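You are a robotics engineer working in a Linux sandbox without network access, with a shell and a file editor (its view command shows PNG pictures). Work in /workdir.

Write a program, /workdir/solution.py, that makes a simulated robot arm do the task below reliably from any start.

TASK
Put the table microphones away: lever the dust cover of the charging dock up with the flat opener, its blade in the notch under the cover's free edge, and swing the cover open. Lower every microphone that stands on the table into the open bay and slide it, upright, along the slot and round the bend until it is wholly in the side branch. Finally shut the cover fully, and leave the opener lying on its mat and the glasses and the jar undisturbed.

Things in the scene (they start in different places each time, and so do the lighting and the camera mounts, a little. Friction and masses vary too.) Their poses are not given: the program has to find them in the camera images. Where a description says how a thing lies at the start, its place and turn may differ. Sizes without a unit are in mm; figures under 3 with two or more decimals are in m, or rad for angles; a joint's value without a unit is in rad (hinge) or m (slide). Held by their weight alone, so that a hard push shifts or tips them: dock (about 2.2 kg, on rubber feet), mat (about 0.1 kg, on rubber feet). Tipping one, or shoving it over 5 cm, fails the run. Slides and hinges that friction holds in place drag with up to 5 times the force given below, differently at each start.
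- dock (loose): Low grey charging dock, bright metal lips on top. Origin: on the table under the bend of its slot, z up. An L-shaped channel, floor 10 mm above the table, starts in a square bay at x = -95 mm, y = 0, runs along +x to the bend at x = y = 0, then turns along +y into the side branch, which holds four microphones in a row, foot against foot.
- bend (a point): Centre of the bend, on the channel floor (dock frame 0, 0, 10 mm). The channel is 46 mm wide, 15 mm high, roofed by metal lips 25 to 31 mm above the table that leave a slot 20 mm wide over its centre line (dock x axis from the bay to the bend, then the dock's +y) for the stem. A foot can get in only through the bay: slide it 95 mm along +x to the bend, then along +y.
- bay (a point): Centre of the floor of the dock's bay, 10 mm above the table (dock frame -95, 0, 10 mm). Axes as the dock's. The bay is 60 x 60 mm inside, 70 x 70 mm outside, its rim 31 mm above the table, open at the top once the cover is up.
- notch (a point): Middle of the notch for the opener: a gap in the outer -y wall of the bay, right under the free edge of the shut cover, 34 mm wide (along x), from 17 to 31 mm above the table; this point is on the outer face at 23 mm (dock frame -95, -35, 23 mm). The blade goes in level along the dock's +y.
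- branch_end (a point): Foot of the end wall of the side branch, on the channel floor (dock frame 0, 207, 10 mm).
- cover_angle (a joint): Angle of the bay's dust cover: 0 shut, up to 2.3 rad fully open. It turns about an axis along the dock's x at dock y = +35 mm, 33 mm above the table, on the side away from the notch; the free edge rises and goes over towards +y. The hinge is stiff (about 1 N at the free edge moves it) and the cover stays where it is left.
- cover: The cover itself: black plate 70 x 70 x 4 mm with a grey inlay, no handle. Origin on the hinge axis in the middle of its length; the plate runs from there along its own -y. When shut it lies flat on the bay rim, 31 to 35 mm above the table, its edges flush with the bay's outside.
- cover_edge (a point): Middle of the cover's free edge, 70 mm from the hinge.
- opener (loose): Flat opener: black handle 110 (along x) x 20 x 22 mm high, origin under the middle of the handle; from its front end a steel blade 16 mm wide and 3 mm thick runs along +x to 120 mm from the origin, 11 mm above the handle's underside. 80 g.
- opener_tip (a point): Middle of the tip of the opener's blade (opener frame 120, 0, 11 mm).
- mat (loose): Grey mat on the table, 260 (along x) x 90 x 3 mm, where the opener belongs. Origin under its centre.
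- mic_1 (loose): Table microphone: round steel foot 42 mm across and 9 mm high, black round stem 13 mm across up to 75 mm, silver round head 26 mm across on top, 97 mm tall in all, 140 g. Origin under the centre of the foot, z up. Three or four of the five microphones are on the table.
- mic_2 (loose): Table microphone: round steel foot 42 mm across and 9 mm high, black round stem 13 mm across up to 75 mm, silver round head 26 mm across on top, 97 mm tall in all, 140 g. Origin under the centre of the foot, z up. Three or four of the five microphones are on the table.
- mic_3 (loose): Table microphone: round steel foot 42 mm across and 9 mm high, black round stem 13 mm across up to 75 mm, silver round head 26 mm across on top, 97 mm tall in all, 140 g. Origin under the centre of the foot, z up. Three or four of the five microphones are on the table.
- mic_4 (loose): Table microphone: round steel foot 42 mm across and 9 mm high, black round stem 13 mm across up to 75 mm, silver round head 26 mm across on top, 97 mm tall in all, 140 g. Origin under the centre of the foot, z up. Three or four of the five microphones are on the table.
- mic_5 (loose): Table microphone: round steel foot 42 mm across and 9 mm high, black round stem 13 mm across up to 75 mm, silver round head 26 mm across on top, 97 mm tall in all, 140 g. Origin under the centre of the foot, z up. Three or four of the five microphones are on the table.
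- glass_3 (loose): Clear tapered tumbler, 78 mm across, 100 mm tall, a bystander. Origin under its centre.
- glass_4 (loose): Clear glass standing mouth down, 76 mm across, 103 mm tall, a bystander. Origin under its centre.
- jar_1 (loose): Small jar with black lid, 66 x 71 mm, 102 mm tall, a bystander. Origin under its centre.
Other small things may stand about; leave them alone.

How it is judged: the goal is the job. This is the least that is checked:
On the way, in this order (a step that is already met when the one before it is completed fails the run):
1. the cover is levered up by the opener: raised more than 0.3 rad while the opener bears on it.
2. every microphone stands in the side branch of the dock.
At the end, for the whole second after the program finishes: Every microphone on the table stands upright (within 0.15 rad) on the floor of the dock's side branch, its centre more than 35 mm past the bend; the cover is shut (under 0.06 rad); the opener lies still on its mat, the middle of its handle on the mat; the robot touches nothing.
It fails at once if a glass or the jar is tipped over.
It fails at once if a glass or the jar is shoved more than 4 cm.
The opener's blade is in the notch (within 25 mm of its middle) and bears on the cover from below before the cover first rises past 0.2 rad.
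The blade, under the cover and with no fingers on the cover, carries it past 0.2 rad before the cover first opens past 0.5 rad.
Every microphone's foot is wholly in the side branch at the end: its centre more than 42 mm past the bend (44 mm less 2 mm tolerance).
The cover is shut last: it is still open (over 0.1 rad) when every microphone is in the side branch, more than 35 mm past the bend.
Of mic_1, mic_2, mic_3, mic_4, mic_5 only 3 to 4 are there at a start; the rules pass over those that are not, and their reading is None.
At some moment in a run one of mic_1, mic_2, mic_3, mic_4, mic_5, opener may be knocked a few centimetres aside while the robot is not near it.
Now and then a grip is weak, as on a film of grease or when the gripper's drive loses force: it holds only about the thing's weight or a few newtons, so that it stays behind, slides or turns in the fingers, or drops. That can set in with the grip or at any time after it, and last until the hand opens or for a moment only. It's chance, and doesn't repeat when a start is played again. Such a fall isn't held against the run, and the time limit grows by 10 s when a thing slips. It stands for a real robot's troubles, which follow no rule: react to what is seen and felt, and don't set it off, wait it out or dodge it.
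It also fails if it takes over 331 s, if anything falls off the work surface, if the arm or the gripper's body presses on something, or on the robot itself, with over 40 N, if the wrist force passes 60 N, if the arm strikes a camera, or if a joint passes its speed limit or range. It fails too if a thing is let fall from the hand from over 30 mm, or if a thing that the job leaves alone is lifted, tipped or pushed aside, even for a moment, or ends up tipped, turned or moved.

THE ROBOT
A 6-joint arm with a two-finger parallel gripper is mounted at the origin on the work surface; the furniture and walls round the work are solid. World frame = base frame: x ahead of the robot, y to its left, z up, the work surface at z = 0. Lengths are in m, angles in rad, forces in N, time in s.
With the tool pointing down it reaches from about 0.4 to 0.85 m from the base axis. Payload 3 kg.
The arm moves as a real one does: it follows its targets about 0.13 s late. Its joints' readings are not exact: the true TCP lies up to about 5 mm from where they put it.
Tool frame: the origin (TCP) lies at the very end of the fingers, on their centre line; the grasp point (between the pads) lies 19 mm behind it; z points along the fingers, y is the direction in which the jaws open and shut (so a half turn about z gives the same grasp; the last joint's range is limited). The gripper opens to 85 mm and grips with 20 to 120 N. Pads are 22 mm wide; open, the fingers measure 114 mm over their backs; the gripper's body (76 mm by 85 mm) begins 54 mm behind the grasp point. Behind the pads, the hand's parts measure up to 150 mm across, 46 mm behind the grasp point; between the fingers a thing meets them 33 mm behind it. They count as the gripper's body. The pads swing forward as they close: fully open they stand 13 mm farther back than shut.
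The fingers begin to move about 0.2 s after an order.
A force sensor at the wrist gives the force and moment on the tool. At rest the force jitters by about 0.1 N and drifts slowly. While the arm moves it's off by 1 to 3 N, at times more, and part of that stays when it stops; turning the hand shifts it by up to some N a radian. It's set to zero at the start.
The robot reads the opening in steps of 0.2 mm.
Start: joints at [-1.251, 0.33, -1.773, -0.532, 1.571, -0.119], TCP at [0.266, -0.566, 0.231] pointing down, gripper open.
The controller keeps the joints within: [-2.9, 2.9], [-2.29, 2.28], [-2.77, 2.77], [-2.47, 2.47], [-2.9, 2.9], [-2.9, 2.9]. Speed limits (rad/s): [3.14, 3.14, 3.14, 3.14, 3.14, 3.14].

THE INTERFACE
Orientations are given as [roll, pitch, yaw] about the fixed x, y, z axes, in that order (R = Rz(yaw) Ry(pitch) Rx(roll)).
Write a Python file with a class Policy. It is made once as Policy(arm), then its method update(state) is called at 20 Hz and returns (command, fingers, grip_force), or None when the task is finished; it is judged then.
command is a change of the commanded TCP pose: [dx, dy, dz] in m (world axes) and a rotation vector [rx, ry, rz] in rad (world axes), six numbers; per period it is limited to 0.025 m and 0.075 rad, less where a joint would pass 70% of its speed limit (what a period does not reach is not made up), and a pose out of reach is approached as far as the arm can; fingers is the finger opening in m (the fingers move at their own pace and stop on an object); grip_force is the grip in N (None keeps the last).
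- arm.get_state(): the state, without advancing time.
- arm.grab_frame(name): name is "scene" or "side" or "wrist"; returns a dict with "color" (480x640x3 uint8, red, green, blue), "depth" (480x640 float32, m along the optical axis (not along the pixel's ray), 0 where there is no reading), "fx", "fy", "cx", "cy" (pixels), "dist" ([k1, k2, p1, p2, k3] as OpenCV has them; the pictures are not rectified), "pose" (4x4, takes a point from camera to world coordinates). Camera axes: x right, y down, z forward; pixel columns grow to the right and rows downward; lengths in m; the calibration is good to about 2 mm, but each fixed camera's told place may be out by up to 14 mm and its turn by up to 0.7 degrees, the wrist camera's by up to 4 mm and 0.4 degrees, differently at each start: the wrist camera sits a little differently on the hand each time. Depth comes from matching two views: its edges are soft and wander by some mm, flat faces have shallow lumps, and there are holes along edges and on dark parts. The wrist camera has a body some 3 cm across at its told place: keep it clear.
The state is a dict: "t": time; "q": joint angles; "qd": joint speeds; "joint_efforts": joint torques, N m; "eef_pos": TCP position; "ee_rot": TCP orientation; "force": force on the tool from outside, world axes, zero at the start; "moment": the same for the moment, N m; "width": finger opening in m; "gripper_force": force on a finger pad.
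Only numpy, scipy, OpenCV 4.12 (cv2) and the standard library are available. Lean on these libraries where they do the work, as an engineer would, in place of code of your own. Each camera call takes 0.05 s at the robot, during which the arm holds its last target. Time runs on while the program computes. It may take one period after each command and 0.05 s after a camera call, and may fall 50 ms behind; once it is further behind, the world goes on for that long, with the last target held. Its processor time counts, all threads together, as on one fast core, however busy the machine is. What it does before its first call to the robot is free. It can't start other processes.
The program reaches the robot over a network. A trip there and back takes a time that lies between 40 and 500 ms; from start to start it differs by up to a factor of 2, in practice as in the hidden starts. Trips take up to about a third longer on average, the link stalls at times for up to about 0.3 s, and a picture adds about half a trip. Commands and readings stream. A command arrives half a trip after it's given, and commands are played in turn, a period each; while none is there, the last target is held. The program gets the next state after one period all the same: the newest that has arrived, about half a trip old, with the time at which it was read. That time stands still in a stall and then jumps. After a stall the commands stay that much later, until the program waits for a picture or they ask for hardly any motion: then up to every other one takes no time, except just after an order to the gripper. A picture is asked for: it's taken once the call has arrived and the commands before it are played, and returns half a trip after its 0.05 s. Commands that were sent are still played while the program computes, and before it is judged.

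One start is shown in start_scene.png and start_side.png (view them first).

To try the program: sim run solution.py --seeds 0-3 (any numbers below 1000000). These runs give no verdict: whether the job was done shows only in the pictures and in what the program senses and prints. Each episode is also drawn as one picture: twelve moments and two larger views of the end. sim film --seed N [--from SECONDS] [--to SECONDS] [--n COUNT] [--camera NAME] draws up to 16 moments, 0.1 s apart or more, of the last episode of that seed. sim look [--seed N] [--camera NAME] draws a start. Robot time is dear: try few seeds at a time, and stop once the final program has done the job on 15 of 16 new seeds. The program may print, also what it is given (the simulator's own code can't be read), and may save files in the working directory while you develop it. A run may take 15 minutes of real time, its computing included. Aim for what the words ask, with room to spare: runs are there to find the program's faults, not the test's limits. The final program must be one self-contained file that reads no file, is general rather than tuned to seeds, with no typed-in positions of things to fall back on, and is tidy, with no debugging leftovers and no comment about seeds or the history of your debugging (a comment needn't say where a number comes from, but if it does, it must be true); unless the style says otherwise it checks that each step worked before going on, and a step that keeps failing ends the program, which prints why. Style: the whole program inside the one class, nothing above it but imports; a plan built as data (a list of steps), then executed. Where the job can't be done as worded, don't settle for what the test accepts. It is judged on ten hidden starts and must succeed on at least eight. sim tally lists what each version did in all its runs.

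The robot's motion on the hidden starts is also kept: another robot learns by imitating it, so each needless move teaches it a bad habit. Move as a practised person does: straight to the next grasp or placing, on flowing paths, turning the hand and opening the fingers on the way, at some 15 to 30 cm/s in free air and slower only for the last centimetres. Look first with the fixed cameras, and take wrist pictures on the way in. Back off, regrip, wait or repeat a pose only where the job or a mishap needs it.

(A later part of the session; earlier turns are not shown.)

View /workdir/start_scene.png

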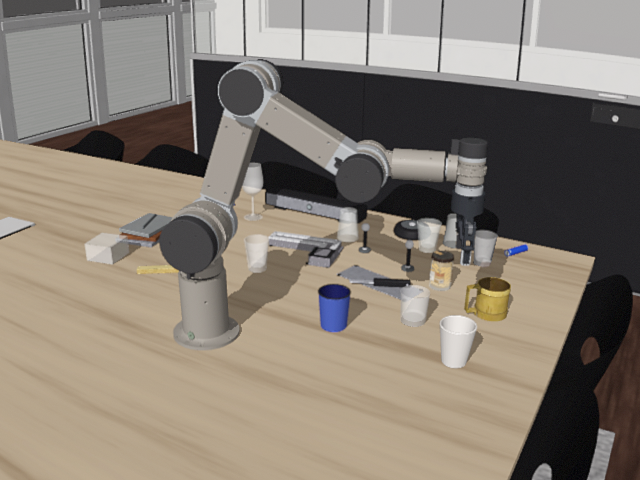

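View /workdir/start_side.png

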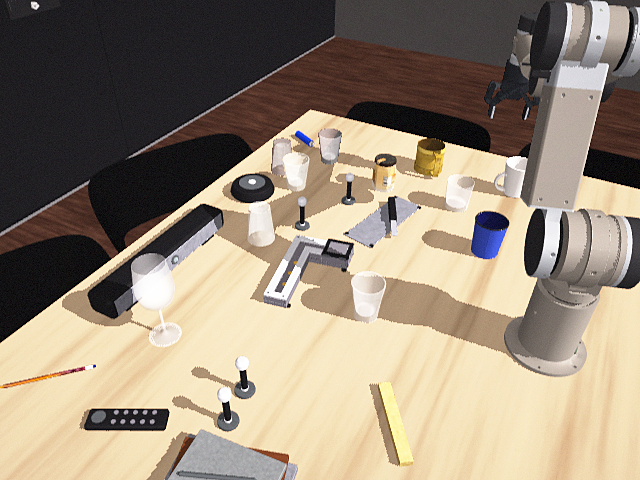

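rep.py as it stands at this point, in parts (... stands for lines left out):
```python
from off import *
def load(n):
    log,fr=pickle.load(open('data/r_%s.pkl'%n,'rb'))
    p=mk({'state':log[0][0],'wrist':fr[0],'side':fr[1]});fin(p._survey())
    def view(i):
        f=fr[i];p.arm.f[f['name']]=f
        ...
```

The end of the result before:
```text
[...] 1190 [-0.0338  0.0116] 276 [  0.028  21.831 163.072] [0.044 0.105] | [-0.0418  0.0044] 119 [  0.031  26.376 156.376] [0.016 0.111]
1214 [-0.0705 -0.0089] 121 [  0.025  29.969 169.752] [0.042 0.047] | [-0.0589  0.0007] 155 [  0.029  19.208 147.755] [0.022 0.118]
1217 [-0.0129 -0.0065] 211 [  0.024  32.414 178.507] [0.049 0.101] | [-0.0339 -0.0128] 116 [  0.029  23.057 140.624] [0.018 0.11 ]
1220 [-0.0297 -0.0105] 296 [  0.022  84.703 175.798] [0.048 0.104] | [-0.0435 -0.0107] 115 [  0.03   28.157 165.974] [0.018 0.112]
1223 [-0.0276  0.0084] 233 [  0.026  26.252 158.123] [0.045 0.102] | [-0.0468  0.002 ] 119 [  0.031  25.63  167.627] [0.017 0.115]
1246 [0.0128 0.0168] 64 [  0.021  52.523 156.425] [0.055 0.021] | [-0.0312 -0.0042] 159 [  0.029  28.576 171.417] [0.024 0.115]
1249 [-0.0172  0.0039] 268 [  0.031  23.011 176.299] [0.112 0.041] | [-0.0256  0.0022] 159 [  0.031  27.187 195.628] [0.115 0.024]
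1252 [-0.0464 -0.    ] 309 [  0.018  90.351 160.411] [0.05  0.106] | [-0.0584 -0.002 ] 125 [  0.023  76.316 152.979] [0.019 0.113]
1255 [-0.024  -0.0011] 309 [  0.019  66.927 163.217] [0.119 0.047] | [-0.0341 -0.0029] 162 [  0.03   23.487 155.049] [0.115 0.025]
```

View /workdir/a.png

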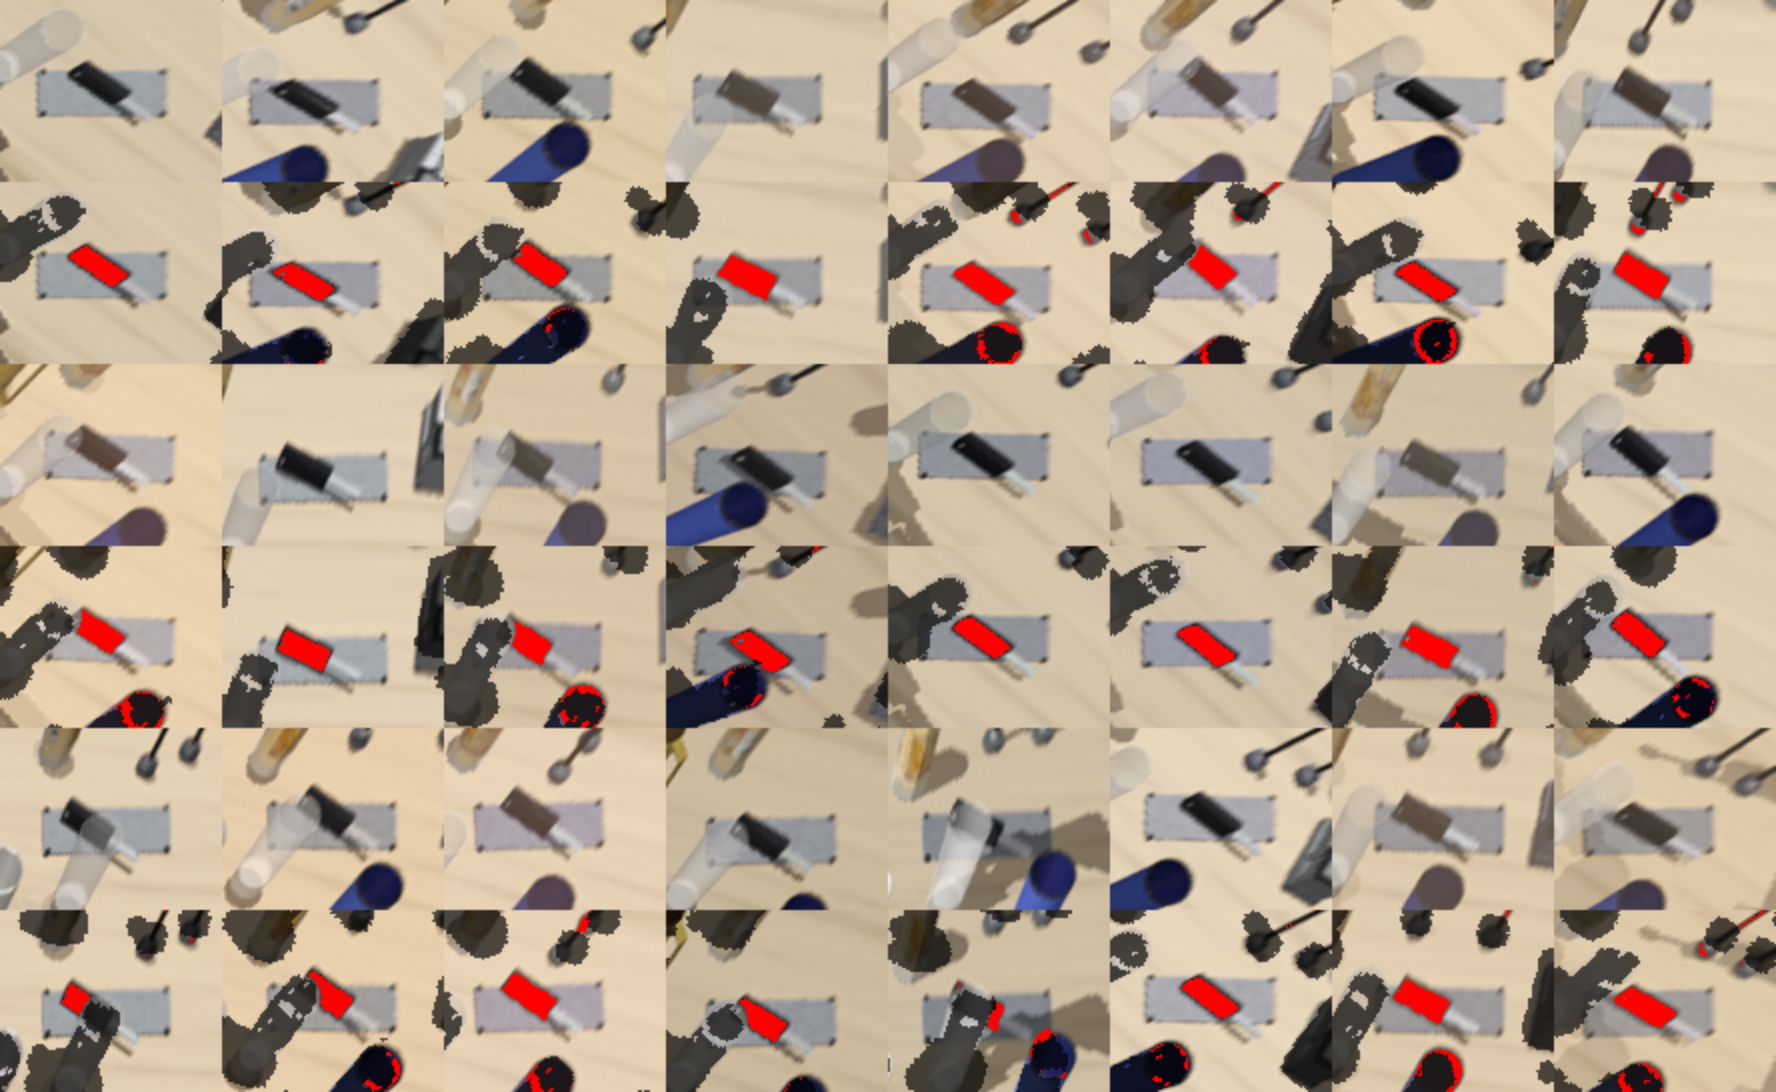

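```bash
cd /workdir; cp solution.py v1.py; python3 - <<'E'
s=open('solution.py').read()
def R(a,b):
    global s
    assert s.count(a)==1,(s.count(a),a); s=s.replace(a,b)
def B(a,b,new):
    "replace from marker a up to marker b"
    global s
    assert s.count(a)==1 and s.count(b)==1,(a,b,s.count(a),s.count(b))
    i,j=s.index(a),s.index(b); assert i<j; s=s[:i]+new+s[j:]
R("from types import SimpleNamespace","from collections import Counter\nfrom types import SimpleNamespace")
R("import least_squares","import least_squares, linear_sum_assignment")
R("    WRIST_RANGE = 2.8\n","    WRIST_RANGE = 2.85              # of the last joint\n    WRIST_OFFSET = 0.074            # from the arm's plane to the hand\n")
R("LEVER_RADIUS, OPEN_ANGLE = 0.056, 1.95","LEVER_RADIUS, OPEN_ANGLE, OPEN_ENOUGH = 0.056, 1.95, 1.65")
R("    OPENER_GRIP = 110\n","    HANDLE_WIDTH, OPENER_GRIP = 0.020, 110\n")
R("    FULL_OPENING, OPENING = 0.085, 0.050\n","    FULL_OPENING, OPENING, PAD_GIVE = 0.085, 0.050, 0.0024\n    LIGHT_GRIP = 20\n")
B("        self.mics = []\n","        self.plan = [(\"survey",'''        self.dock_sure = False      # whether the wrist camera has seen it where it is now
        self.mics = []
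        self.bystanders = None      # points on the things that are left alone
        self.held = None            # "opener", or one of self.mics
        self.held_width = 0.0
        self.hold = None            # 4x4 pose of the held opener in the tool frame
        self.firm = True            # false once the held thing has moved in the fingers
''')
B("    def _job(self):","    # ---------------------------------------------------------------- motion",'''    def _job(self):
        """The steps that follow the survey."""
        return [*self._opening(),
                *self._stowing(self.mics),
                ("check that no microphone is left", self._check_mics),
                ("shut the cover", self._shut_cover),
                ("check that the opener is on its mat", self._check_opener)]

    def _opening(self):
        return [("lever the cover open", self._open_cover),
                ("lay the opener on its mat", self._return_opener)]

    def _stowing(self, mics):
        """One step for each microphone, those nearest to the bay first."""
        bay = self._place(self.dock, [self.BAY_X, 0])
        mics = sorted(mics, key=lambda mic: np.linalg.norm(mic.top[:2] - bay))
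        return [(f"stow microphone {mic.number}", self._stow, mic) for mic in mics]

    def _execute(self):
        """Runs the plan. A failed step is run again; a step may return steps to come next."""
        self.pose = np.r_[self.state["eef_pos"], self.state["ee_rot"][2], 0.0]
        attempts = Counter()
        while self.plan:
            name, step, *arguments = self.plan[0]
            attempts[name] += 1
            if attempts[name] > self.ATTEMPTS:
                print(f"Giving up: could not {name} in {self.ATTEMPTS} attempts.")
                return
            try:
                self.plan[:1] = (yield from step(*arguments)) or []
                print(f"{self.state['t']:5.1f} s  done: {name}")
            except self.Mishap as mishap:
                print(f"{self.state['t']:5.1f} s  could not {name}: {mishap}")
        print("The job is done.")

    def _survey(self):
        """Calibrates the wrist camera and finds everything roughly with the side camera."""
        yield from self._wait(1)
        view = self._look("side")
        self.dock = self._find_dock(view)
        self.mat = self._find_mat(view)
        self.mics = []
        for top in self._spot_mics(view):
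            self._add_mic(top)
        if not self.mics:
            raise self.Mishap("no microphone is in sight")
        self.bystanders = self._find_bystanders(view)
        handle = self._spot_handle(view)
        self.opener = self.mat.copy() if handle is None else handle
        self.opener[2] = self._along(self.opener[2], self.dock[2] + np.pi / 2)
        self._calibrate_wrist()
        return self._job()

    # ------------------------------------------------------ steps: the opener

    def _locate_opener(self):
        """Looks at the opener from above, from higher up if need be; returns its 4x4 pose."""
        self.fingers = self.OPENING + 0.01
        for back, height in ((0.010, 0.14), (0.05, 0.24)):
            above = self._place(self.opener, [-back, 0])
            yaw = self._reachable(self.opener[2], above)
            yield from self._travel([*above, height, yaw, 0])
            view = self._look()
            self._refine_mat(view)
            self._track_mics(view)
            opener = self._find_opener(view)
            if opener is not None:
                self.opener = self._flat(opener)
                return opener
        raise self.Mishap("the opener is not to be seen lying flat")

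    def _grip_opener(self, opener):
        """Grips the handle: near the blade and with the camera over it, where there is room."""
        self.fingers = self.OPENING - 0.005
        grasps = []
        for along in (self.OPENER_HOLD[0], 0.010, -0.012, -0.034):
            point = self._apply(opener, [along, 0, self.OPENER_HOLD[2]])
            for way in (1, -1):
                yaw = self.opener[2] + np.pi * (way < 0)
                reached = self._reachable(yaw, point)
                if abs(self._wrap(reached - yaw)) < 0.25:
                    grasps.append(np.r_[point, reached, -way * np.arcsin(opener[2, 0])])
        grasp = grasps[self._crowding(grasps, "opener").argmin()]
        above = grasp + [0, 0, 0.035, 0, 0]
        if abs(grasp[3] - self.pose[3]) > 1:
            yield from self._travel(above, then=[(grasp, self.NEAR)])
        else:
            yield from self._move([(above, self.FAST), (grasp, self.NEAR)])
        yield from self._close("opener", self.HANDLE_WIDTH, self.OPENER_GRIP)
        turned = np.r_[grasp[:3], self._along(self.opener[2], grasp[3]), grasp[4]]
        self.hold = np.linalg.inv(self._matrix(turned)) @ opener
        yield from self._draw_blade_out()

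    def _draw_blade_out(self):
        """Draws the held opener back if its blade is over the bay."""
        tip = self._apply(self._matrix(self._here()) @ self.hold, [self.TIP, 0, 0])
        x, y, _ = self._local(self.dock, tip)
        if abs(x - self.BAY_X) < 0.035 and self.NOTCH_Y - 0.005 < y < 0.08:
            back = self._place([0, 0, self.dock[2]], [0, self.NOTCH_Y - 0.02 - y, 0.001, 0, 0])
            yield from self._move([(self._here() + back, self.NEAR)], guard=self._keep_hold)

    def _open_cover(self):
        """Puts the blade into the notch and carries the cover round its hinge."""
        def blade(y, z):
            opener = self._frame(self._place(self.dock, [self.BAY_X, y, z]),
                                 self.dock[2] + np.pi / 2, 0, [self.TIP, 0, self.BLADE_TOP])
            return self._pose(opener @ np.linalg.inv(self.hold))

        if self.held is not None:
            yield from self._lay_opener()
        yield from self._grip_opener((yield from self._locate_opener()))
        if self.hold[0, 0] < 0 or abs(self.hold[0, 3] + self.OPENER_HOLD[0]) > 0.005:
            raise self.Mishap("the opener needs another grip")
        for ahead in (-0.006, 0.04):
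            yield from self._travel(blade(self.NOTCH_Y + ahead, 0.125), lift=0.025,
                                    guard=self._keep_hold)
            view, guess = self._look(), self.dock.copy()
            self._refine_dock(view)
            if self.dock_sure:
                break
        else:
            raise self.Mishap("the wrist camera does not see the dock")
        self._correct_survey(self.dock[:2] - guess[:2])
        self._measure_blade(view)
        if not self.firm:
            raise self.Mishap("the opener has moved in the fingers")
        level = self.NOTCH_Z + 0.0015
        path = [(blade(self.NOTCH_Y - 0.014, level + 0.025), self.FAST),
                (blade(self.NOTCH_Y - 0.014, level), self.NEAR),
                (blade(self.HINGE_Y - self.LEVER_RADIUS, level), self.CREEP)]
        for angle in np.linspace(0, self.OPEN_ANGLE, 14):
            path.append((blade(*self._on_cover(angle, self.LEVER_RADIUS, -0.002)),
                         self.CREEP if angle < 0.35 else self.NEAR))
        shut = self.cover < 0.05
        try:
            yield from self._move(path, blend=0.006, guard=self._levering(path[2][0], shut))
        except self.Mishap:
            self.firm, self.cover = False, max(self.cover, 0.3)
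            if self.held is not None:
                yield from self._draw_blade_out()
            raise
        yield from self._wait(3)
        view = self._look()
        self._refine_dock(view)
        self._measure_blade(view)
        self._measure_cover(view)
        if self.cover < self.OPEN_ENOUGH:
            self.firm = False
            yield from self._draw_blade_out()
            raise self.Mishap(f"the cover only opened to {self.cover:.2f} rad")

    def _levering(self, inserted, shut):
        """A guard that also wants to feel a cover that was shut weigh on the rising blade."""
        careful, rest = self._careful(20), self.state["moment"].copy()
        hinge = self._place([0, 0, self.dock[2]], [1, 0, 0])
        entered, idle = False, set()

        def guard():
            nonlocal entered
            careful()
            rise = self.state["eef_pos"][2] - self.sag - inserted[2]
            entered |= rise < 0.004
            if shut and entered and rise > 0.011 and (rest - self.state["moment"]) @ hinge < 0.06:
                idle.add(self.state["t"])
            else:
                idle.clear()
            if len(idle) > 2:
                raise self.Mishap("the blade does not bear on the cover")
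        return guard

    def _return_opener(self):
        if self.held is None:
            opener = yield from self._locate_opener()
            if self._on_mat(self.opener):
                return
            yield from self._grip_opener(opener)
        yield from self._lay_opener()
        opener = self._find_opener(self._look())
        if opener is None or not self._on_mat(self._flat(opener)):
            raise self.Mishap("the opener is not seen lying on the mat")

    def _lay_opener(self):
        """Lays the held opener lengthwise on its mat, the blade towards the dock."""
        yaw = self._along(self.mat[2], self.dock[2] + np.pi / 2)
        middle = [(self.TIP - self.HANDLE_END) / 2, 0, 0]
        spots = [self._frame(self._place(np.r_[self.mat[:2], yaw], [*shift, self.MAT_TOP + 0.0015]),
                             yaw, 0, middle)
                 for shift in ((0, 0), (0.025, 0), (-0.025, 0), (0, 0.015), (0, -0.015))]
        if self.firm:
            downs = [self._pose(spot @ np.linalg.inv(self.hold)) for spot in spots]
            best = self._crowding(downs, "opener").argmin()
            spot, down = spots[best], downs[best]
            self.grip = self.MIC_GRIP
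            yield from self._travel(down + [0, 0, 0.025, 0, 0], lift=0.0, then=[(down, self.NEAR)],
                                    guard=self._keep_hold)
        else:
            spot = spots[0]
            yield from self._lay_tilted(spot)
        self.opener = self._flat(spot)
        yield from self._release()

    def _lay_tilted(self, spot):
        """Sets the low end of a tilted opener down first and lets it turn level in the fingers."""
        point = self._apply(spot, self.OPENER_HOLD)
        yaw = self._reachable(self._along(self._flat(spot)[2], self.pose[3]), point)
        yield from self._travel([*point[:2], 0.13, yaw, 0], guard=self._keep_hold)
        self._measure_blade(self._look())
        tilt = np.arcsin(self.hold[2, 0])
        end = [-self.HANDLE_END, 0, 0] if tilt < 0 else [self.TIP, 0, self.BLADE_TOP - 0.003]
        hand = np.linalg.inv(self.hold)[:3, 3]
        path = []
        for share in np.linspace(1, 0, 6):
            pivot = self._apply(spot, np.multiply(end, [1, 1, 1 - share]))
            x, y, z = self._apply(self._frame(pivot, yaw, share * tilt, end), hand)
            path.append((np.array([x, y, max(z, point[2]), yaw, 0]), self.CREEP))
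        path.insert(0, (path[0][0] + [0, 0, 0.012, 0, 0], self.FAST))
        self.grip = self.LIGHT_GRIP
        yield from self._move(path, guard=self._keep_hold)

    def _on_mat(self, opener):
        """Whether the handle of an opener at this flat pose lies well inside the mat."""
        along, across = np.abs(self._local(self.mat, opener[:2]))
        return along < 0.08 and across < 0.027

    def _check_opener(self):
        """Looks with the fixed cameras whether the opener still lies on its mat."""
        yield from self._wait(1)
        for name in ("scene", "side"):
            handle = self._spot_handle(self._look(name))
            if handle is not None:
                if self._on_mat(handle):
                    return None
                self.opener = np.r_[handle[:2], self._along(handle[2], self.opener[2])]
                break
        return [("put the opener back on its mat", self._return_opener),
                ("take the hand away", self._rise)]

    def _rise(self):
        here = self._here()
        yield from self._move([(np.r_[here[:2], max(here[2], 0.09), here[3], 0], self.FAST)])

    # ------------------------------------------------- steps: the microphones

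    def _stow(self, mic):
        """Brings one microphone from wherever it stands to its place in the branch."""
        if self.cover < self.OPEN_ENOUGH:
            return [*self._opening(), *self._stowing([mic])]
        yield from self._locate_mic(mic)
        yield from self._grip_mic(mic)
        foot = np.array([0, 0, -self.MIC_HOLD])
        if self._in_channel(mic.top):
            x, y, _ = self._local(self.dock, mic.top)
            start = x if x < -min(abs(y), 0.02) else y
        else:
            start, foot = yield from self._carry_to_bay(mic, foot)
        yield from self._slide(mic, foot, start)
        return None

    def _locate_mic(self, mic):
        """Looks at the microphone from above, from higher up if need be."""
        self.fingers = self.OPENING
        for back, height in ((0.018, 0.042), (0.06, 0.13)):
            yaw = self._free_yaw(mic, mic.top)
            above = self._place(np.r_[mic.top[:2], yaw], [-back, 0])
            yield from self._travel([*above, mic.top[2] + height, yaw, 0], lift=0.02)
            view = self._look()
            if self._over_dock(mic.top, 0.03):
                self._refine_dock(view)
            if mic.number in self._track_mics(view):
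                return
        raise self.Mishap("it is not to be seen standing where it was")

    def _grip_mic(self, mic):
        grasp = np.r_[mic.top - [0, 0, self.MIC_HEIGHT - self.MIC_HOLD],
                      self._free_yaw(mic, mic.top), 0]
        yield from self._move([(grasp + [0, 0, 0.040, 0, 0], self.FAST), (grasp, self.NEAR)],
                              blend=0.012)
        yield from self._close(mic, 2 * self.HEAD_RADIUS, self.MIC_GRIP)

    def _mic_pose(self, foot, x, y, z, turn=0.0):
        """The hand pose that puts the held foot at a point of the dock's frame."""
        point = self._place(self.dock, [x, y, z])
        yaw = self._reachable(self.dock[2] + np.pi / 2 + turn, point)
        return np.r_[point - self._place([0, 0, yaw], foot), yaw, 0]

    def _carry_to_bay(self, mic, foot):
        """Holds the microphone over the bay and measures where its foot is under the hand.

        One that has moved in the fingers is set down, to be gripped afresh.
        """
        origin = self._here()
        yield from self._travel(self._mic_pose(foot, self.BAY_X, 0, self.RIM + 0.022), lift=0.025,
                                guard=self._keep_hold)
        yield from self._wait(2)
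        view = self._look()
        self._keep_hold()
        self._refine_dock(view)
        self._measure_cover(view)
        seen = self._measure_foot(view)
        if seen is None or self.cover < self.OPEN_ENOUGH:
            self.grip = self.LIGHT_GRIP
            yield from self._travel(origin + [0, 0, 0.03, 0, 0], guard=self._keep_hold,
                                    then=[(origin + [0, 0, 0.004, 0, 0], self.CREEP)])
            yield from self._release()
            raise self.Mishap("its foot is not under the hand" if seen is None
                              else "the cover is in the way")
        if not self.firm or np.abs(seen - foot).max() > 0.005:
            down = self._mic_pose(seen, self.BAY_X, 0, self.FLOOR + 0.003)
            self.grip = self.LIGHT_GRIP
            yield from self._move([(down + [0, 0, 0.03, 0, 0], self.NEAR), (down, 0.06)], blend=0.008)
            yield from self._release()
            mic.top = self._place(self.dock, [self.BAY_X, 0, self.FLOOR + self.MIC_HEIGHT])
            raise self.Mishap("it has moved in the fingers")
        return None, seen

    def _slide(self, mic, foot, start):
        """Slides the held foot to its place in the branch, lets go and checks it there.

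        `start` is how far past the bend the foot stands, or None if it hangs over the bay.
        """
        place = min([self.LAST_PLACE] + [self._local(self.dock, other.top)[1] - self.PLACE_PITCH
                                         for other in self.mics if other.stowed])
        place = max(place, self.IN_BRANCH + 0.004)
        top = self._place(self.dock, [0, place, self.FLOOR + self.MIC_HEIGHT])
        turn = self._wrap(self._free_yaw(mic, top) - self.dock[2] - np.pi / 2)
        route = [(self.BAY_X, 0, self.NEAR), (-0.055, 0, 0.06), (0, 0, self.SLIDE),
                 (0.025, 0, self.SLIDE), (place - 0.015, turn, self.SLIDE)]
        if start is not None:
            route = [(start, self._wrap(self.pose[3] - self.dock[2] - np.pi / 2), self.CREEP),
                     *(leg for leg in route if leg[0] > start)]
        path = [(self._mic_pose(foot, min(way, 0), max(way, 0), self.FLOOR + 0.0025, angle), speed)
                for way, angle, speed in route]
        path.append((self._mic_pose(foot, 0, place, self.FLOOR + 0.0005, turn), 0.06))
        try:
            yield from self._move(path, blend=0.008, guard=self._careful(12))
        except self.Mishap:
            mic.top, self.dock_sure = np.r_[self.state["eef_pos"][:2], top[2]], False
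            yield from self._release()
            raise
        mic.top = top
        yield from self._release()
        view = self._look()
        self._refine_dock(view)
        if mic.number not in self._track_mics(view):
            raise self.Mishap("it is not seen in the branch")
        reached = self._local(self.dock, mic.top)[1]
        if not self._in_channel(mic.top) or reached < max(place - 0.004, self.IN_BRANCH):
            raise self.Mishap("it stopped short of its place")
        mic.stowed = True

    def _check_mics(self):
        """Looks over the table once more for a microphone that was missed."""
        yield from self._wait(1)
        if len(self.mics) < self.MOST_MICS:
            for top in self._spot_mics(self._look("side")):
                if not self._over_dock(top, 0.04) and self._alone(top):
                    self._add_mic(top)
        return self._stowing([mic for mic in self.mics if not mic.stowed])

    # ------------------------------------------------------- steps: the cover

    def _shut_cover(self):
        """Pushes the cover over from behind with the shut fingers and presses it home."""
        def finger(angle, clear=0.0):
            y, z = self._on_cover(angle, self.LEVER_RADIUS, 0.002)
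            if angle > np.pi / 2:
                y, z = self._on_cover(angle, self.COVER_LENGTH, 0.002)
                z -= self.COVER_LENGTH - self.LEVER_RADIUS
            point = self._place(self.dock, [self.BAY_X, y + self.PAD_EDGE + clear, z])
            return np.r_[point, self._reachable(self.dock[2] + np.pi / 2, point), 0]

        behind = finger(self.cover + 0.15 * (self.cover < np.pi / 2), 0.012)
        path = [(behind, self.NEAR)]
        path += [(finger(angle), self.CREEP if angle < 0.2 else self.NEAR)
                 for angle in np.linspace(self.cover, -self.press, 14)]
        yield from self._travel(behind + [0, 0, 0.035, 0, 0], lift=0.04, then=path, fingers=0.0)
        yield from self._wait(4)
        yield from self._move([(self._here() + [0, 0, 0.09, 0, 0], self.FAST)])
        if not self._measure_cover(self._look()):
            raise self.Mishap("the cover is not in sight")
        if self.cover > 0.022:
            self.press += 0.01
            raise self.Mishap(f"the cover is still open by {self.cover:.3f} rad")

''')
R("        self.cover = 0.0\n","        self.cover = 0.0\n        self.press = 0.008          # how far past shut the fingers aim, in rad\n")
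R("    MIC_GRIP = 45\n","    MIC_GRIP, MOST_MICS = 45, 4\n")
R(", fingers=None, leaving_cover=False):",", fingers=None):")
R("""        heights = self._height_map(0.015, self.held, cover=not leaving_cover)
        needed = line[:, 2] + self._intrusion(line, heights) + 0.014
""","""        heights = self._height_map(0.015, self.held, unsure=0.02)
        needed = line[:, 2] + self._intrusion(line, heights, self._hand_points(self.held)) + 0.016
""")
B("    def _close(self, width, force):","    def _careful(self",'''    def _close(self, thing, width, force):
        """Shuts the fingers and checks that they have met something this wide."""
        self.fingers, self.grip = 0.0, force
        widths = []
        for _ in range(60):
            yield from self._wait(1)
            now, self.held_width = self.state["t"], self.state["width"]
            earlier = [w for t, w in widths if t <= now - 0.08]
            if earlier and earlier[-1] < min(self.held_width + 0.0005, width + 0.008):
                break
            widths.append((now, self.held_width))
        if not -0.003 < self.held_width - (width - self.PAD_GIVE) < 0.004:
            yield from self._release()
            raise self.Mishap(f"the fingers closed to {self.held_width * 1000:.0f} mm")
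        self.held, self.firm = thing, True

    def _release(self):
        """Opens the fingers and waits until they are off the thing."""
        self.fingers, self.held = self.OPENING, None
        yield from self._wait(7)

    def _keep_hold(self):
        """A guard that notes a grip giving way, and where the thing was lost if it is gone."""
        if self.state["width"] < 0.006:
            if self.held == "opener":
                yaw = self.state["ee_rot"][2]
                tool = self._matrix(np.r_[self.state["eef_pos"], yaw, 0])
                self.opener = self._flat(tool @ self.hold)
            else:
                self.held.top = np.r_[self.state["eef_pos"][:2], self.MIC_HEIGHT]
            self.held = None
            raise self.Mishap("it slipped out of the fingers")
        if self.state["width"] < self.held_width - 0.0025:
            self.firm = False

''')
B("    def _wrist_yaw(self","    def _map_cells(",'''    def _reachable(self, yaw, point):
        """The hand's yaw at `point` nearest to `yaw` within the last joint's range."""
        middle = np.arctan2(point[1], point[0]) - np.arcsin(self.WRIST_OFFSET / np.hypot(*point[:2]))
        return middle + np.clip(self._wrap(yaw - middle), -self.WRIST_RANGE, self.WRIST_RANGE)

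    # ------------------------------------------------------------- clearance

    def _height_map(self, margin, leave_out=None, unsure=0.0):
        """Heights of everything on the table but `leave_out`, each widened by `margin`.

        Loose microphones, which may have been knocked, are widened by `unsure` as well.
        """
        points = [self.bystanders]
        for mic in self.mics:
            if mic is not leave_out:
                half = 0.01 if mic.stowed else 0.01 + unsure
                points.append(self._box(-half, half, -half, half, 0, 0, 0.005) + mic.top)
        if leave_out != "opener":
            points.append(self._place(self.opener, self._box(-0.055, 0.12, -0.01, 0.01, 0.025, 0.025)))
        dock = [self._box(-0.13, 0.028, -0.033, 0.033, self.RIM, self.RIM, 0.005),
                self._box(-0.028, 0.028, 0, 0.212, self.RIM, self.RIM, 0.005)]
        if self.held != "opener":   # a held opener only ever comes at the cover's free side
            dock += [self._box(-0.13, -0.06, y, y, z, z, 0.005) for y, z in
                     (self._on_cover(self.cover, r, 0) for r in np.linspace(0, 0.07, 15))]
        points = np.vstack(points + [self._place(self.dock, np.vstack(dock))])
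        heights = np.zeros(self.MAP_SHAPE, np.float32)
        np.maximum.at(heights, self._map_cells(points), points[:, 2].astype(np.float32))
        size = 2 * round(margin / self.MAP_CELL) + 1
        return cv2.dilate(heights, cv2.getStructuringElement(cv2.MORPH_ELLIPSE, (size, size)))

''')
B("    def _intrusion(self","    # --------------------------------------------------------------- cameras",'''    def _hand_points(self, load=None):
        """Points on the underside of the hand and of its load, in the tool frame."""
        half = (self.OPENING if load is None else self.held_width) / 2
        parts = [self._box(-0.012, 0.012, -half - 0.014, half + 0.014, 0, 0),
                 self._box(-0.020, 0.020, -half - 0.026, half + 0.026, -0.04, -0.04),
                 self._box(-0.020, 0.020, -0.072, 0.072, -0.058, -0.058),
                 self._box(-0.038, 0.038, -0.042, 0.042, -0.073, -0.073),
                 self._box(-0.045, 0.045, -0.045, 0.045, -0.16, -0.16),
                 self._box(0.060, 0.092, -0.015, 0.020, -0.127, -0.127)]
        if load == "opener":
            parts.append(self._apply(self.hold, self._box(-0.055, 0.12, -0.01, 0.01, 0, 0)))
            if not self.firm:
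                parts.append(self._box(-0.05, 0.05, -0.01, 0.01, 0.07, 0.07))
        elif load is not None:
            low = self.MIC_HOLD + 0.005
            disc = self._box(-0.021, 0.021, -0.021, 0.021, low, low, 0.007)
            parts.append(disc[np.hypot(disc[:, 0], disc[:, 1]) < 0.023])
        return np.vstack(parts)

    def _intrusion(self, poses, heights, parts):
        """For each hand pose, how far the points `parts` would dip into the height map."""
        points = np.array([self._apply(self._matrix(pose), parts) for pose in poses])
        return (heights[self._map_cells(points)] - points[..., 2]).max(axis=1)

    def _crowding(self, poses, thing):
        """For each pose of the open hand round `thing`: 0 if it has room, up to 3 if it has none."""
        parts = self._hand_points()
        return sum(self._intrusion(poses, self._height_map(margin, thing), parts) > 0
                   for margin in (0.005, 0.010, 0.015))

    def _free_yaw(self, mic, top):
        """The hand's yaw for holding a head at `top`: jaws across the branch if there is room."""
        yaws = [self._reachable(self.dock[2] + np.pi / 2 + turn, top)
                for turn in (0, -0.3, 0.3, -0.6, 0.6, -0.9, 0.9, -1.2, -1.57)]
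        height = top[2] - self.MIC_HEIGHT + self.MIC_HOLD - 0.005
        return yaws[self._crowding([[*top[:2], height, yaw, 0] for yaw in yaws], mic).argmin()]

''')
B("    def _refine_mat(self","        points, normals = [], []",'''    def _refine_mat(self, view):
        pose, area = self._match(*self._mat_evidence(view), self.MAT_OUTLINE, self.mat, 0.02,
                                 self.mat[2] + np.linspace(-0.05, 0.05, 5), 0.002)
        if area > 0.015:
            self.mat = pose

    def _correct_survey(self, offset):
        """Moves what only the side camera has seen by that camera's error."""
        self.bystanders[:, :2] += offset
        for mic in self.mics:
            if not mic.seen:
                mic.top[:2] += offset

    def _refine_dock(self, view):
        """Fits the dock to the edges of its bright lips, after a match by height if need be."""
        if not self.dock_sure:
            pose, area = self._match(self._between(view, 0.027, 0.038, view.smooth),
                                     self._between(view, -0.01, 0.004), self.DOCK_OUTLINE, self.dock,
                                     0.04, self.dock[2] + np.linspace(-0.08, 0.08, 9), 0.002)
            if area < 0.003:
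                return
            self.dock, self.dock_sure = pose, True
''')
R("            self.debug = usable.sum(), np.median(np.abs(misfit(self.dock)))\n","")
B("    def _cover_angle(self","    def _in_channel(",'''    def _measure_cover(self, view):
        """Updates the cover's angle from the strips along its sides; False if they are hidden."""
        x, y, z = self._local(self.dock, self._between(view, 0.033, 0.11, view.smooth)).T
        y, z = self.HINGE_Y - y, z - self.HINGE_Z
        radius = np.hypot(y, z)
        strips = (np.abs(np.abs(x - self.BAY_X) - 0.029) < 0.004) & (np.abs(radius - 0.051) < 0.021)
        if strips.sum() < 30:
            return False
        angles = np.arctan2(z, y)[strips]
        eye = self._local(self.dock, view.camera[:3, 3])
        facing = np.sign(np.arctan2(eye[2] - self.HINGE_Z, self.HINGE_Y - eye[1]) - np.median(angles))
        self.cover = np.median(angles - facing * 0.002 / radius[strips])
        return True

''')
R("""        x, y = self._local(self.dock, points[..., :2]).T
        return (((""","""        x, y = self._local(self.dock, points[..., :2]).T
        return (((""")
R("""        points = self._between(view, 0.068, 0.16)
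        points = points[(np.abs(np.hypot(*points[:, :2].T) - 0.62) < 0.3) & (points[:, 0] > 0.1)]
        grey, tops = view.colour.mean(axis=2), []
        for group in sorted(self._clusters(points, 0.006), key=len, reverse=True):
""","""        points = self._between(view, 0.068, 0.16)
        points = points[(np.abs(np.hypot(*points[:, :2].T) - 0.62) < 0.3) & (points[:, 0] > 0.1)]
        grey, tops = view.colour.mean(axis=2), []
        for group in sorted(self._clusters(points, 0.006), key=len, reverse=True):
""")
B("    def _track(self","    # -------------------------------------------------------------- geometry",'''    def _add_mic(self, top):
        self.mics.append(SimpleNamespace(number=len(self.mics) + 1, top=top, seen=False, stowed=False))
        self._clear_around(top)

    def _clear_around(self, top):
        if self.bystanders is not None:
            self.bystanders = self.bystanders[np.hypot(*(self.bystanders[:, :2] - top[:2]).T) > 0.03]

    def _alone(self, top):
        """Whether a head at `top` stands clear of the bystanders, so is not a glimpse of one."""
        distance = np.hypot(*(self.bystanders[:, :2] - top[:2]).T)
        return ((np.abs(distance - 0.04) < 0.015) & (self.bystanders[:, 2] > 0.06)).sum() < 3

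    def _track_mics(self, view):
        """Matches the heads in a wrist picture to the microphones; returns the numbers seen."""
        mics = [mic for mic in self.mics if mic is not self.held]
        tops = self._find_heads(view)
        distances = np.array([[np.linalg.norm(top[:2] - mic.top[:2]) for mic in mics]
                              for top in tops]).reshape(len(tops), len(mics))
        reach = np.array([0.03 if mic.stowed else 0.16 for mic in mics])
        seen, strangers = [], set(range(len(tops)))
        for i, j in zip(*linear_sum_assignment(np.where(distances < reach, np.sqrt(distances), 1))):
            if distances[i, j] < reach[j]:
                mics[j].top, mics[j].seen = tops[i], True
                seen.append(mics[j].number)
                strangers.remove(i)
        for i in strangers:
            if len(self.mics) < self.MOST_MICS and abs(tops[i][2] - self.MIC_HEIGHT) < 0.003:
                self._add_mic(tops[i])
        return seen

    def _measure_foot(self, view):
        """The middle of the held foot's underside, ahead of, left of and above the TCP, or None."""
        level = view.tool[2, 3] - self.MIC_HOLD + self.FOOT_TOP
        points = self._between(view, level - 0.024, level + 0.012, view.smooth)
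        points = self._local(self._flat(view.tool), points[~self._on_dock(points)])
        points = points[(np.abs(points[:, 0]) < 0.042) & (np.abs(points[:, 1]) < 0.028)]
        if len(points) < 500:
            return None
        terms = np.c_[points[:, :2], np.ones(len(points))]
        misfit = points[:, 2] - np.median(points[:, 2])
        for limit in (0.005, 0.003, 0.002):
            disc = np.abs(misfit) < limit
            plane = np.linalg.lstsq(terms[disc], points[disc, 2], rcond=None)[0]
            misfit = points[:, 2] - terms @ plane
        rim = cv2.convexHull(points[disc, :2].astype(np.float32))[:, 0].astype(float)
        x, y, radius = least_squares(lambda c: (np.hypot(*(rim - c[:2]).T) - c[2]) * 1000,
                                     [*rim.mean(axis=0), self.FOOT_RADIUS], loss="cauchy", f_scale=0.5).x
        if abs(radius - self.FOOT_RADIUS) > 0.004:
            return None
        return np.array([x, y, plane @ [x, y, 1] - self.FOOT_TOP - view.tool[2, 3]])

    def _on_dock(self, points):
        """Which of the points lie on the dock or on its cover."""
        x, y, z = self._local(self.dock, points).T
        in_bay = (np.abs(x - self.BAY_X) < 0.026) & (np.abs(y) < 0.026) & (z > self.FLOOR + 0.004)
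        body = self._over_dock(points, 0.004) & (z < self.RIM + 0.003) & ~in_bay
        y, z = self.HINGE_Y - y, z - self.HINGE_Z
        radius = y * np.cos(self.cover) + z * np.sin(self.cover)
        out = z * np.cos(self.cover) - y * np.sin(self.cover)
        return body | ((np.abs(x - self.BAY_X) < 0.039) & (np.abs(radius - 0.034) < 0.040)
                       & (np.abs(out) < 0.005))

    def _spot_handle(self, view):
        """The flat pose, to a half turn, of the black handle in a fixed camera's picture, or None.

        It is measured from the mat in the same picture, so the camera's error drops out.
        """
        grid = np.dstack(np.meshgrid(np.arange(-0.22, 0.22, 0.004), np.arange(-0.18, 0.18, 0.004), 0))
        grid = self._place(self.mat, grid)
        low = ~(self._sample(view, view.points[..., 2], grid + [0, 0, self.MAT_TOP]) > 0.04)
        wood = self._sample(view, view.wood, grid + [0, 0, self.MAT_TOP]) > 0.5
        mat, area = self._match(grid[low & ~wood], grid[wood], self.MAT_OUTLINE, self.mat, 0.04,
                                self.mat[2] + np.linspace(-0.04, 0.04, 3), 0.005)
        light = cv2.blur(self._sample(view, view.colour.max(axis=2), grid + [0, 0, 0.013]), (3, 3))
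        free = low & np.isfinite(light) & ~self._over_dock(grid.reshape(-1, 3), 0.03).reshape(low.shape)
        cloth = free & (np.abs(self._local(mat, grid[..., :2])) < [0.12, 0.04]).all(axis=-1)
        if area < 0.012 or cloth.sum() < 400:
            return None
        black, grey = np.percentile(light[free], 0.5), np.percentile(light[cloth], 70)
        dark = (free & (light < 0.75 * black + 0.25 * grey)).astype(np.uint8)
        dark = cv2.morphologyEx(dark, cv2.MORPH_OPEN, np.ones((3, 3), np.uint8))
        handles = []
        for group in self._clusters(grid[dark > 0], 0.006):
            middle = group[:, :2].mean(axis=0)
            axes = np.linalg.svd(group[:, :2] - middle, full_matrices=False)[2]
            length, width = np.ptp(group[:, :2] @ axes.T, axis=0)
            if 0.085 < length < 0.135 and width < 0.06 and len(group) > 80:
                handles.append(np.r_[self._place(self.mat, self._local(mat, middle)),
                                     np.arctan2(axes[0, 1], axes[0, 0])])
        return handles[0] if len(handles) == 1 else None

    def _find_opener(self, view):
        """The 4x4 pose of the opener near where it was last seen, or None."""
        raised = self._between(view, 0.008, 0.07, view.smooth)
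        raised = raised[~self._on_dock(raised)]
        middle = (self.TIP - self.HANDLE_END) / 2
        pose, _ = self._match(raised, self._between(view, -0.01, 0.006)[::3],
                              self.OPENER_OUTLINE - [middle, 0], self._place(self.opener, [middle, 0]),
                              0.15, np.arange(0, np.pi, 0.1), 0.005)
        for _ in range(2):
            along, across, z = self._local(pose, raised).T
            strip = (np.abs(along) < 0.09) & (np.abs(across) < 0.016)
            if strip.sum() < 800:
                return None
            slope, offset = np.polyfit(along[strip], across[strip], 1)
            pose = np.r_[self._place(pose, [0, offset]), pose[2] + np.arctan(slope)]
        along, across, z = self._local(pose, raised).T
        strip = np.flatnonzero((np.abs(along) < 0.11) & (np.abs(across) < 0.005))
        strip = strip[::len(strip) // 600 + 1]
        along, z = along[strip], z[strip]
        fits = []
        for sign in (1, -1):
            for shoulder in np.arange(-0.03, 0.07, 0.001):
                ahead = sign * along - shoulder
                tops = z + (self.HANDLE_TOP - self.BLADE_TOP) * (ahead > 0)
                slope = np.cov(ahead, tops, bias=True)[0, 1] / ahead.var()
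                height = np.median(tops - slope * ahead)
                error = np.minimum(np.abs(tops - slope * ahead - height), 0.004)
                error[(ahead > 0.07) | (ahead < -0.115)] = 0.004
                fits.append((error.mean(), sign, shoulder, slope, height))
        error, sign, shoulder, slope, height = min(fits)
        if error > 0.0018:
            return None
        return self._frame(self._place(pose, [sign * shoulder, 0, height]), pose[2] + np.pi * (sign < 0),
                           -np.arctan(slope), [self.HANDLE_END, 0, self.HANDLE_TOP])

    def _measure_blade(self, view):
        """Updates how the opener sits in the hand, and whether firmly, from the blade's top face."""
        x, y, z = self._apply(np.linalg.inv(view.tool), self._between(view, 0.04, 0.3, view.smooth)).T
        ahead = (np.abs(y) < 0.005) & (x > 0.026) & (np.hypot(x, z) < 0.125)
        x, z, hold = x[ahead], z[ahead], np.eye(4)
        blade = np.zeros(len(x), bool)
        for tilt in np.arange(-1, 1.2, 0.015) if len(x) else ():
            offsets = z * np.cos(tilt) - x * np.sin(tilt)
            counts, edges = np.histogram(offsets, np.arange(-0.04, 0.04, 0.001))
            line = np.abs(offsets - edges[counts.argmax()] - 0.0005) < 0.001
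            if line.sum() > blade.sum():
                blade = line
        if blade.sum() < 300:       # hidden: it has swung up against the hand, the handle down
            tilt, point, origin = -0.95, [0, 0, -0.012], [self.OPENER_HOLD[0], 0, 0.012]
        else:
            slope, offset = np.polyfit(x[blade], z[blade], 1)
            tip = np.percentile(x[blade], 99.5) - self.BEVEL
            tilt, point = np.arctan(slope), [tip, 0, offset + slope * tip]
            origin = [self.TIP, 0, self.BLADE_TOP]
        hold[:3, :3] = Rotation.from_euler("YX", [-tilt, np.pi]).as_matrix()
        hold[:3, 3] = point - hold[:3, :3] @ origin
        self.firm &= abs(tilt) < 0.07 and np.linalg.norm(hold[:3, 3] - self.hold[:3, 3]) < 0.010
        self.hold = hold

''')
R('''    @staticmethod
    def _apply(''','''    def _pose(self, tool):
        """The hand pose of a 4x4 tool frame."""
        return np.r_[tool[:3, 3], self._reachable(self._flat(tool)[2], tool[:2, 3]),
                     -np.arcsin(tool[2, 0])]

    @staticmethod
    def _flat(matrix):
        """The flat pose of a 4x4 frame."""
        return np.r_[matrix[:2, 3], np.arctan2(matrix[1, 0], matrix[0, 0])]

    @staticmethod
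    def _frame(point, yaw, pitch, local):
        """The 4x4 frame, turned by yaw and pitch, whose point `local` lies at `point`."""
        matrix = np.eye(4)
        matrix[:3, :3] = Rotation.from_euler("ZY", [yaw, pitch]).as_matrix()
        matrix[:3, 3] = point - matrix[:3, :3] @ local
        return matrix

    @staticmethod
    def _along(line, yaw):
        """Of the two directions of a line at the angle `line`, the one nearer to `yaw`."""
        return yaw + (line - yaw + np.pi / 2) % np.pi - np.pi / 2

    @staticmethod
    def _apply(''')
R("down + [0, 0, 0.025, 0, 0], lift=0.0, then","down + [0, 0, 0.025, 0, 0], then")
open('solution.py','w').write(s)

w=open('wrap.txt').read()
w=w[:w.index("    def _refine_dock")]+'''    def _refine_dock(s,v):
        d=s.dock.copy(); super()._refine_dock(v)
        if abs((s.dock-d)*[1,1,.4]).max()>.002: print('   dock d',((s.dock-d)*1000).round(1))
    def _measure_foot(s,*a):
        r=super()._measure_foot(*a)
        if r is None or abs(r-[0,0,-.07]).max()>.002: print('   foot',r)
        return r
    def _measure_blade(s,v):
        super()._measure_blade(v); print('   hold',s.hold[:3,3],s.hold[2,0].round(3),s.firm)
    def _measure_cover(s,v):
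        c=s.cover; r=super()._measure_cover(v)
        if not r or abs(c-s.cover)>.05: print('   cover',r,round(s.cover,3))
        return r
    def _spot_handle(s,v):
        r=super()._spot_handle(v); print('   handle',None if r is None else s._local(s.mat,r[:2])); return r
    def _track_mics(s,v):
        t=[m.top.copy() for m in s.mics]; ok=super()._track_mics(v)
        for m,a in zip(s.mics,t):
            if np.linalg.norm(m.top-a)>.02: print('   mic',m.number,'moved',m.top-a)
        if len(s.mics)>len(t): print('   new mic',s.mics[-1].top)
        return ok
    def _shut_cover(s):
        print('   row',[(s._local(s.dock,m.top)*1000).round().tolist() for m in s.mics])
        yield from super()._shut_cover()
'''
w=w.replace("cover=s.cover)","cover=s.cover,dock_sure=s.dock_sure,hold=s.hold)")
open('wrap.txt','w').write(w)
r=open('rep.py').read().replace("'wrist':fr[0],'side':fr[1]","**{f['name']:f for f in fr[:2]}");open('rep.py','w').write(r)
E
cat > v.py <<'E'
from rep import *
for fn in sorted(glob.glob('data/s0_*')):
    p=mk(pickle.load(open(fn,'rb')));t=time.process_time();fin(p._survey());t=time.process_time()-t
    h=p._spot_handle(p._look('scene'))
    pt=p._place(p.opener,[.032,0,.006]);y=p._reachable(p.opener[2],pt)
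    lev=[[*p._place(p.dock,[-.095,a,z]),p.dock[2]+np.pi/2,0] for a,z in((-.137,.016),(-.109,.016),(-.035,.075),(-.01,.035),(.08,.083))]
    print(fn[-8:-4],round(t,2),len(p.mics),p.opener,round(p.opener[2]-y,2),None if h is None else h[:2]-p.opener[:2],p._crowding([[*pt,y,0]],'opener'),p._crowding(lev[:3],'opener'),[round(float(p._free_yaw(m,m.top)-p.dock[2]-np.pi/2),1) for m in p.mics])
for n in (1569,1570,1575,1573):
    p,view,log,fr=load(n)
    o=p._find_opener(view(2));print(p._flat(o))
    p.hold=np.eye(4)
    for i in (3,4): p._measure_blade(view(i));print('  ',p.hold[:3,3],p.hold[2,0])
    v=view(6);p._measure_cover(v);print(p.cover,p._measure_foot(v)); p._measure_cover(view(-1));print(p.cover)
E
OMP_NUM_THREADS=1 python3 v.py
```

```text
_969 0.15 3 [ 0.3928 -0.2393  1.5352] -0.0 [-0.0021  0.0053] [0] [0 0 0] [0.0, 0.0, 0.0]
_966 0.14 4 [ 0.4634 -0.2752  1.381 ] 0.0 [0.0076 0.014 ] [0] [0 0 0] [0.0, 0.0, 0.0, 0.0]
_962 0.14 3 [ 0.4357 -0.2974  1.7373] 0.0 [-0.0021  0.011 ] [0] [1 0 0] [0.0, 0.0, 0.0]
_964 0.14 3 [ 0.5257 -0.2716  1.8689] 0.0 [0.0005 0.0124] [0] [0 0 0] [0.0, 0.0, 0.0]
1116 0.14 3 [ 0.4373 -0.2924  1.545 ] -0.0 [0.0021 0.0111] [0] [1 3 0] [0.0, 0.3, 0.3]
1117 0.15 4 [ 0.4864 -0.2947  1.7504] 0.0 [-0.0026  0.0146] [0] [0 0 0] [-0.0, 0.0, 0.0, 0.0]
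1119 0.16 3 [ 0.4202 -0.2883  1.4023] 0.0 [0.0068 0.0114] [0] [0 0 0] [0.0, 0.0, 0.0]
1122 0.17 4 [ 0.5083 -0.2513  1.9854] -0.0 [-0.0027  0.0121] [0] [0 3 0] [-0.0, 0.0, 0.3, 0.3]
1148 0.15 3 [ 0.4408 -0.3645  1.6477] -0.0 [-0.0021  0.0153] [0] [0 0 0] [0.0, 0.0, 0.0]
1151 0.15 3 [ 0.5038 -0.2509  2.0267] 0.0 [-0.005   0.0104] [0] [0 0 0] [0.0, 0.0, -0.0]
1154 0.16 3 [ 0.4788 -0.3052  2.0157] -0.0 None [0] [0 0 0] [0.0, 0.0, 0.0]
1158 0.16 3 [ 0.4452 -0.2199  1.5241] 0.0 [0.0068 0.0181] [0] [0 0 0] [0.0, 0.0, 0.0]
1181 0.17 4 [ 0.3896 -0.3183  1.5192] 0.0 [0.0027 0.0117] [0] [0 0 0] [0.0, 0.0, 0.0, 0.0]
1184 0.16 4 [ 0.4178 -0.2489  1.4981] 0.0 [0.0005 0.0103] [0] [0 0 0] [0.0, 0.0, 0.3, 0.0]
1187 0.14 4 [ 0.4895 -0.305   1.8524] 0.0 [-0.0004  0.0155] [0] [0 0 0] [0.0, 0.0, -0.0, 0.0]
1190 0.14 3 [ 0.4154 -0.3445  1.753 ] 0.0 [-0.0023  0.0127] [0] [0 0 0] [0.0, 0.0, 0.0]
1214 0.14 3 [ 0.4615 -0.3975  2.1117] 0.08 None [0] [0 0 0] [0.0, -0.0, 0.0]
1217 0.15 4 [ 0.4611 -0.3285  1.9189] -0.0 None [0] [0 0 0] [0.0, 0.0, 0.0, 0.3]
1220 0.14 3 [ 0.5084 -0.2806  1.9058] -0.0 [0.0037 0.0131] [0] [1 1 0] [0.0, 0.0, 0.0]
1223 0.14 3 [ 0.4977 -0.3198  1.828 ] -0.0 [0.     0.0213] [0] [0 0 0] [0.0, 0.0, -0.0]
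1246 0.14 4 [ 0.4803 -0.3277  2.1093] 0.0 None [0] [0 0 0] [0.0, 0.0, 0.3, 0.0]
1249 0.14 4 [ 0.492  -0.208   1.5399] 0.0 [0.004  0.0074] [0] [0 0 0] [0.0, 0.0, -0.0, 0.0]
1252 0.14 3 [ 0.4909 -0.2532  1.9542] -0.0 [-0.0012  0.0132] [0] [0 0 0] [-0.0, 0.0, -0.0]
1255 0.14 3 [ 0.4977 -0.27    1.5658] -0.0 [0.0041 0.0092] [0] [3 2 0] [-0.0, 0.0, 0.0]
[ 0.5218 -0.2622  1.873 ]
   [-0.032   0.      0.0032] 0.002740849592982079
   [-0.0347  0.      0.0041] -0.007717320574218077
1.9683969207217373 [-0.001   0.0005 -0.0709]
0.008539855603665894
[ 0.4398 -0.2857  1.7362]
   [-0.0329  0.      0.003 ] -0.004282486615399989
   [-0.0348  0.      0.0031] -0.005633049268797774
1.9572268465219986 [ 0.0006 -0.0001 -0.071 ]
0.008428141162998427
[ 0.4546 -0.2696  1.3604]
   [-0.0335  0.      0.0017] 0.004620359223694616
   [-0.0364  0.      0.0019] 0.00236124096661816
1.9691168922814235 [-0.0008  0.0001 -0.0709]
0.009290235259375286
[ 0.396  -0.2445  1.5275]
   [-0.0332  0.      0.0017] 0.00522577363794843
   [-0.036   0.      0.0019] 0.002980145145516047
1.9704701549345878 [-0.0005 -0.     -0.0708]
0.011300386230030567
```

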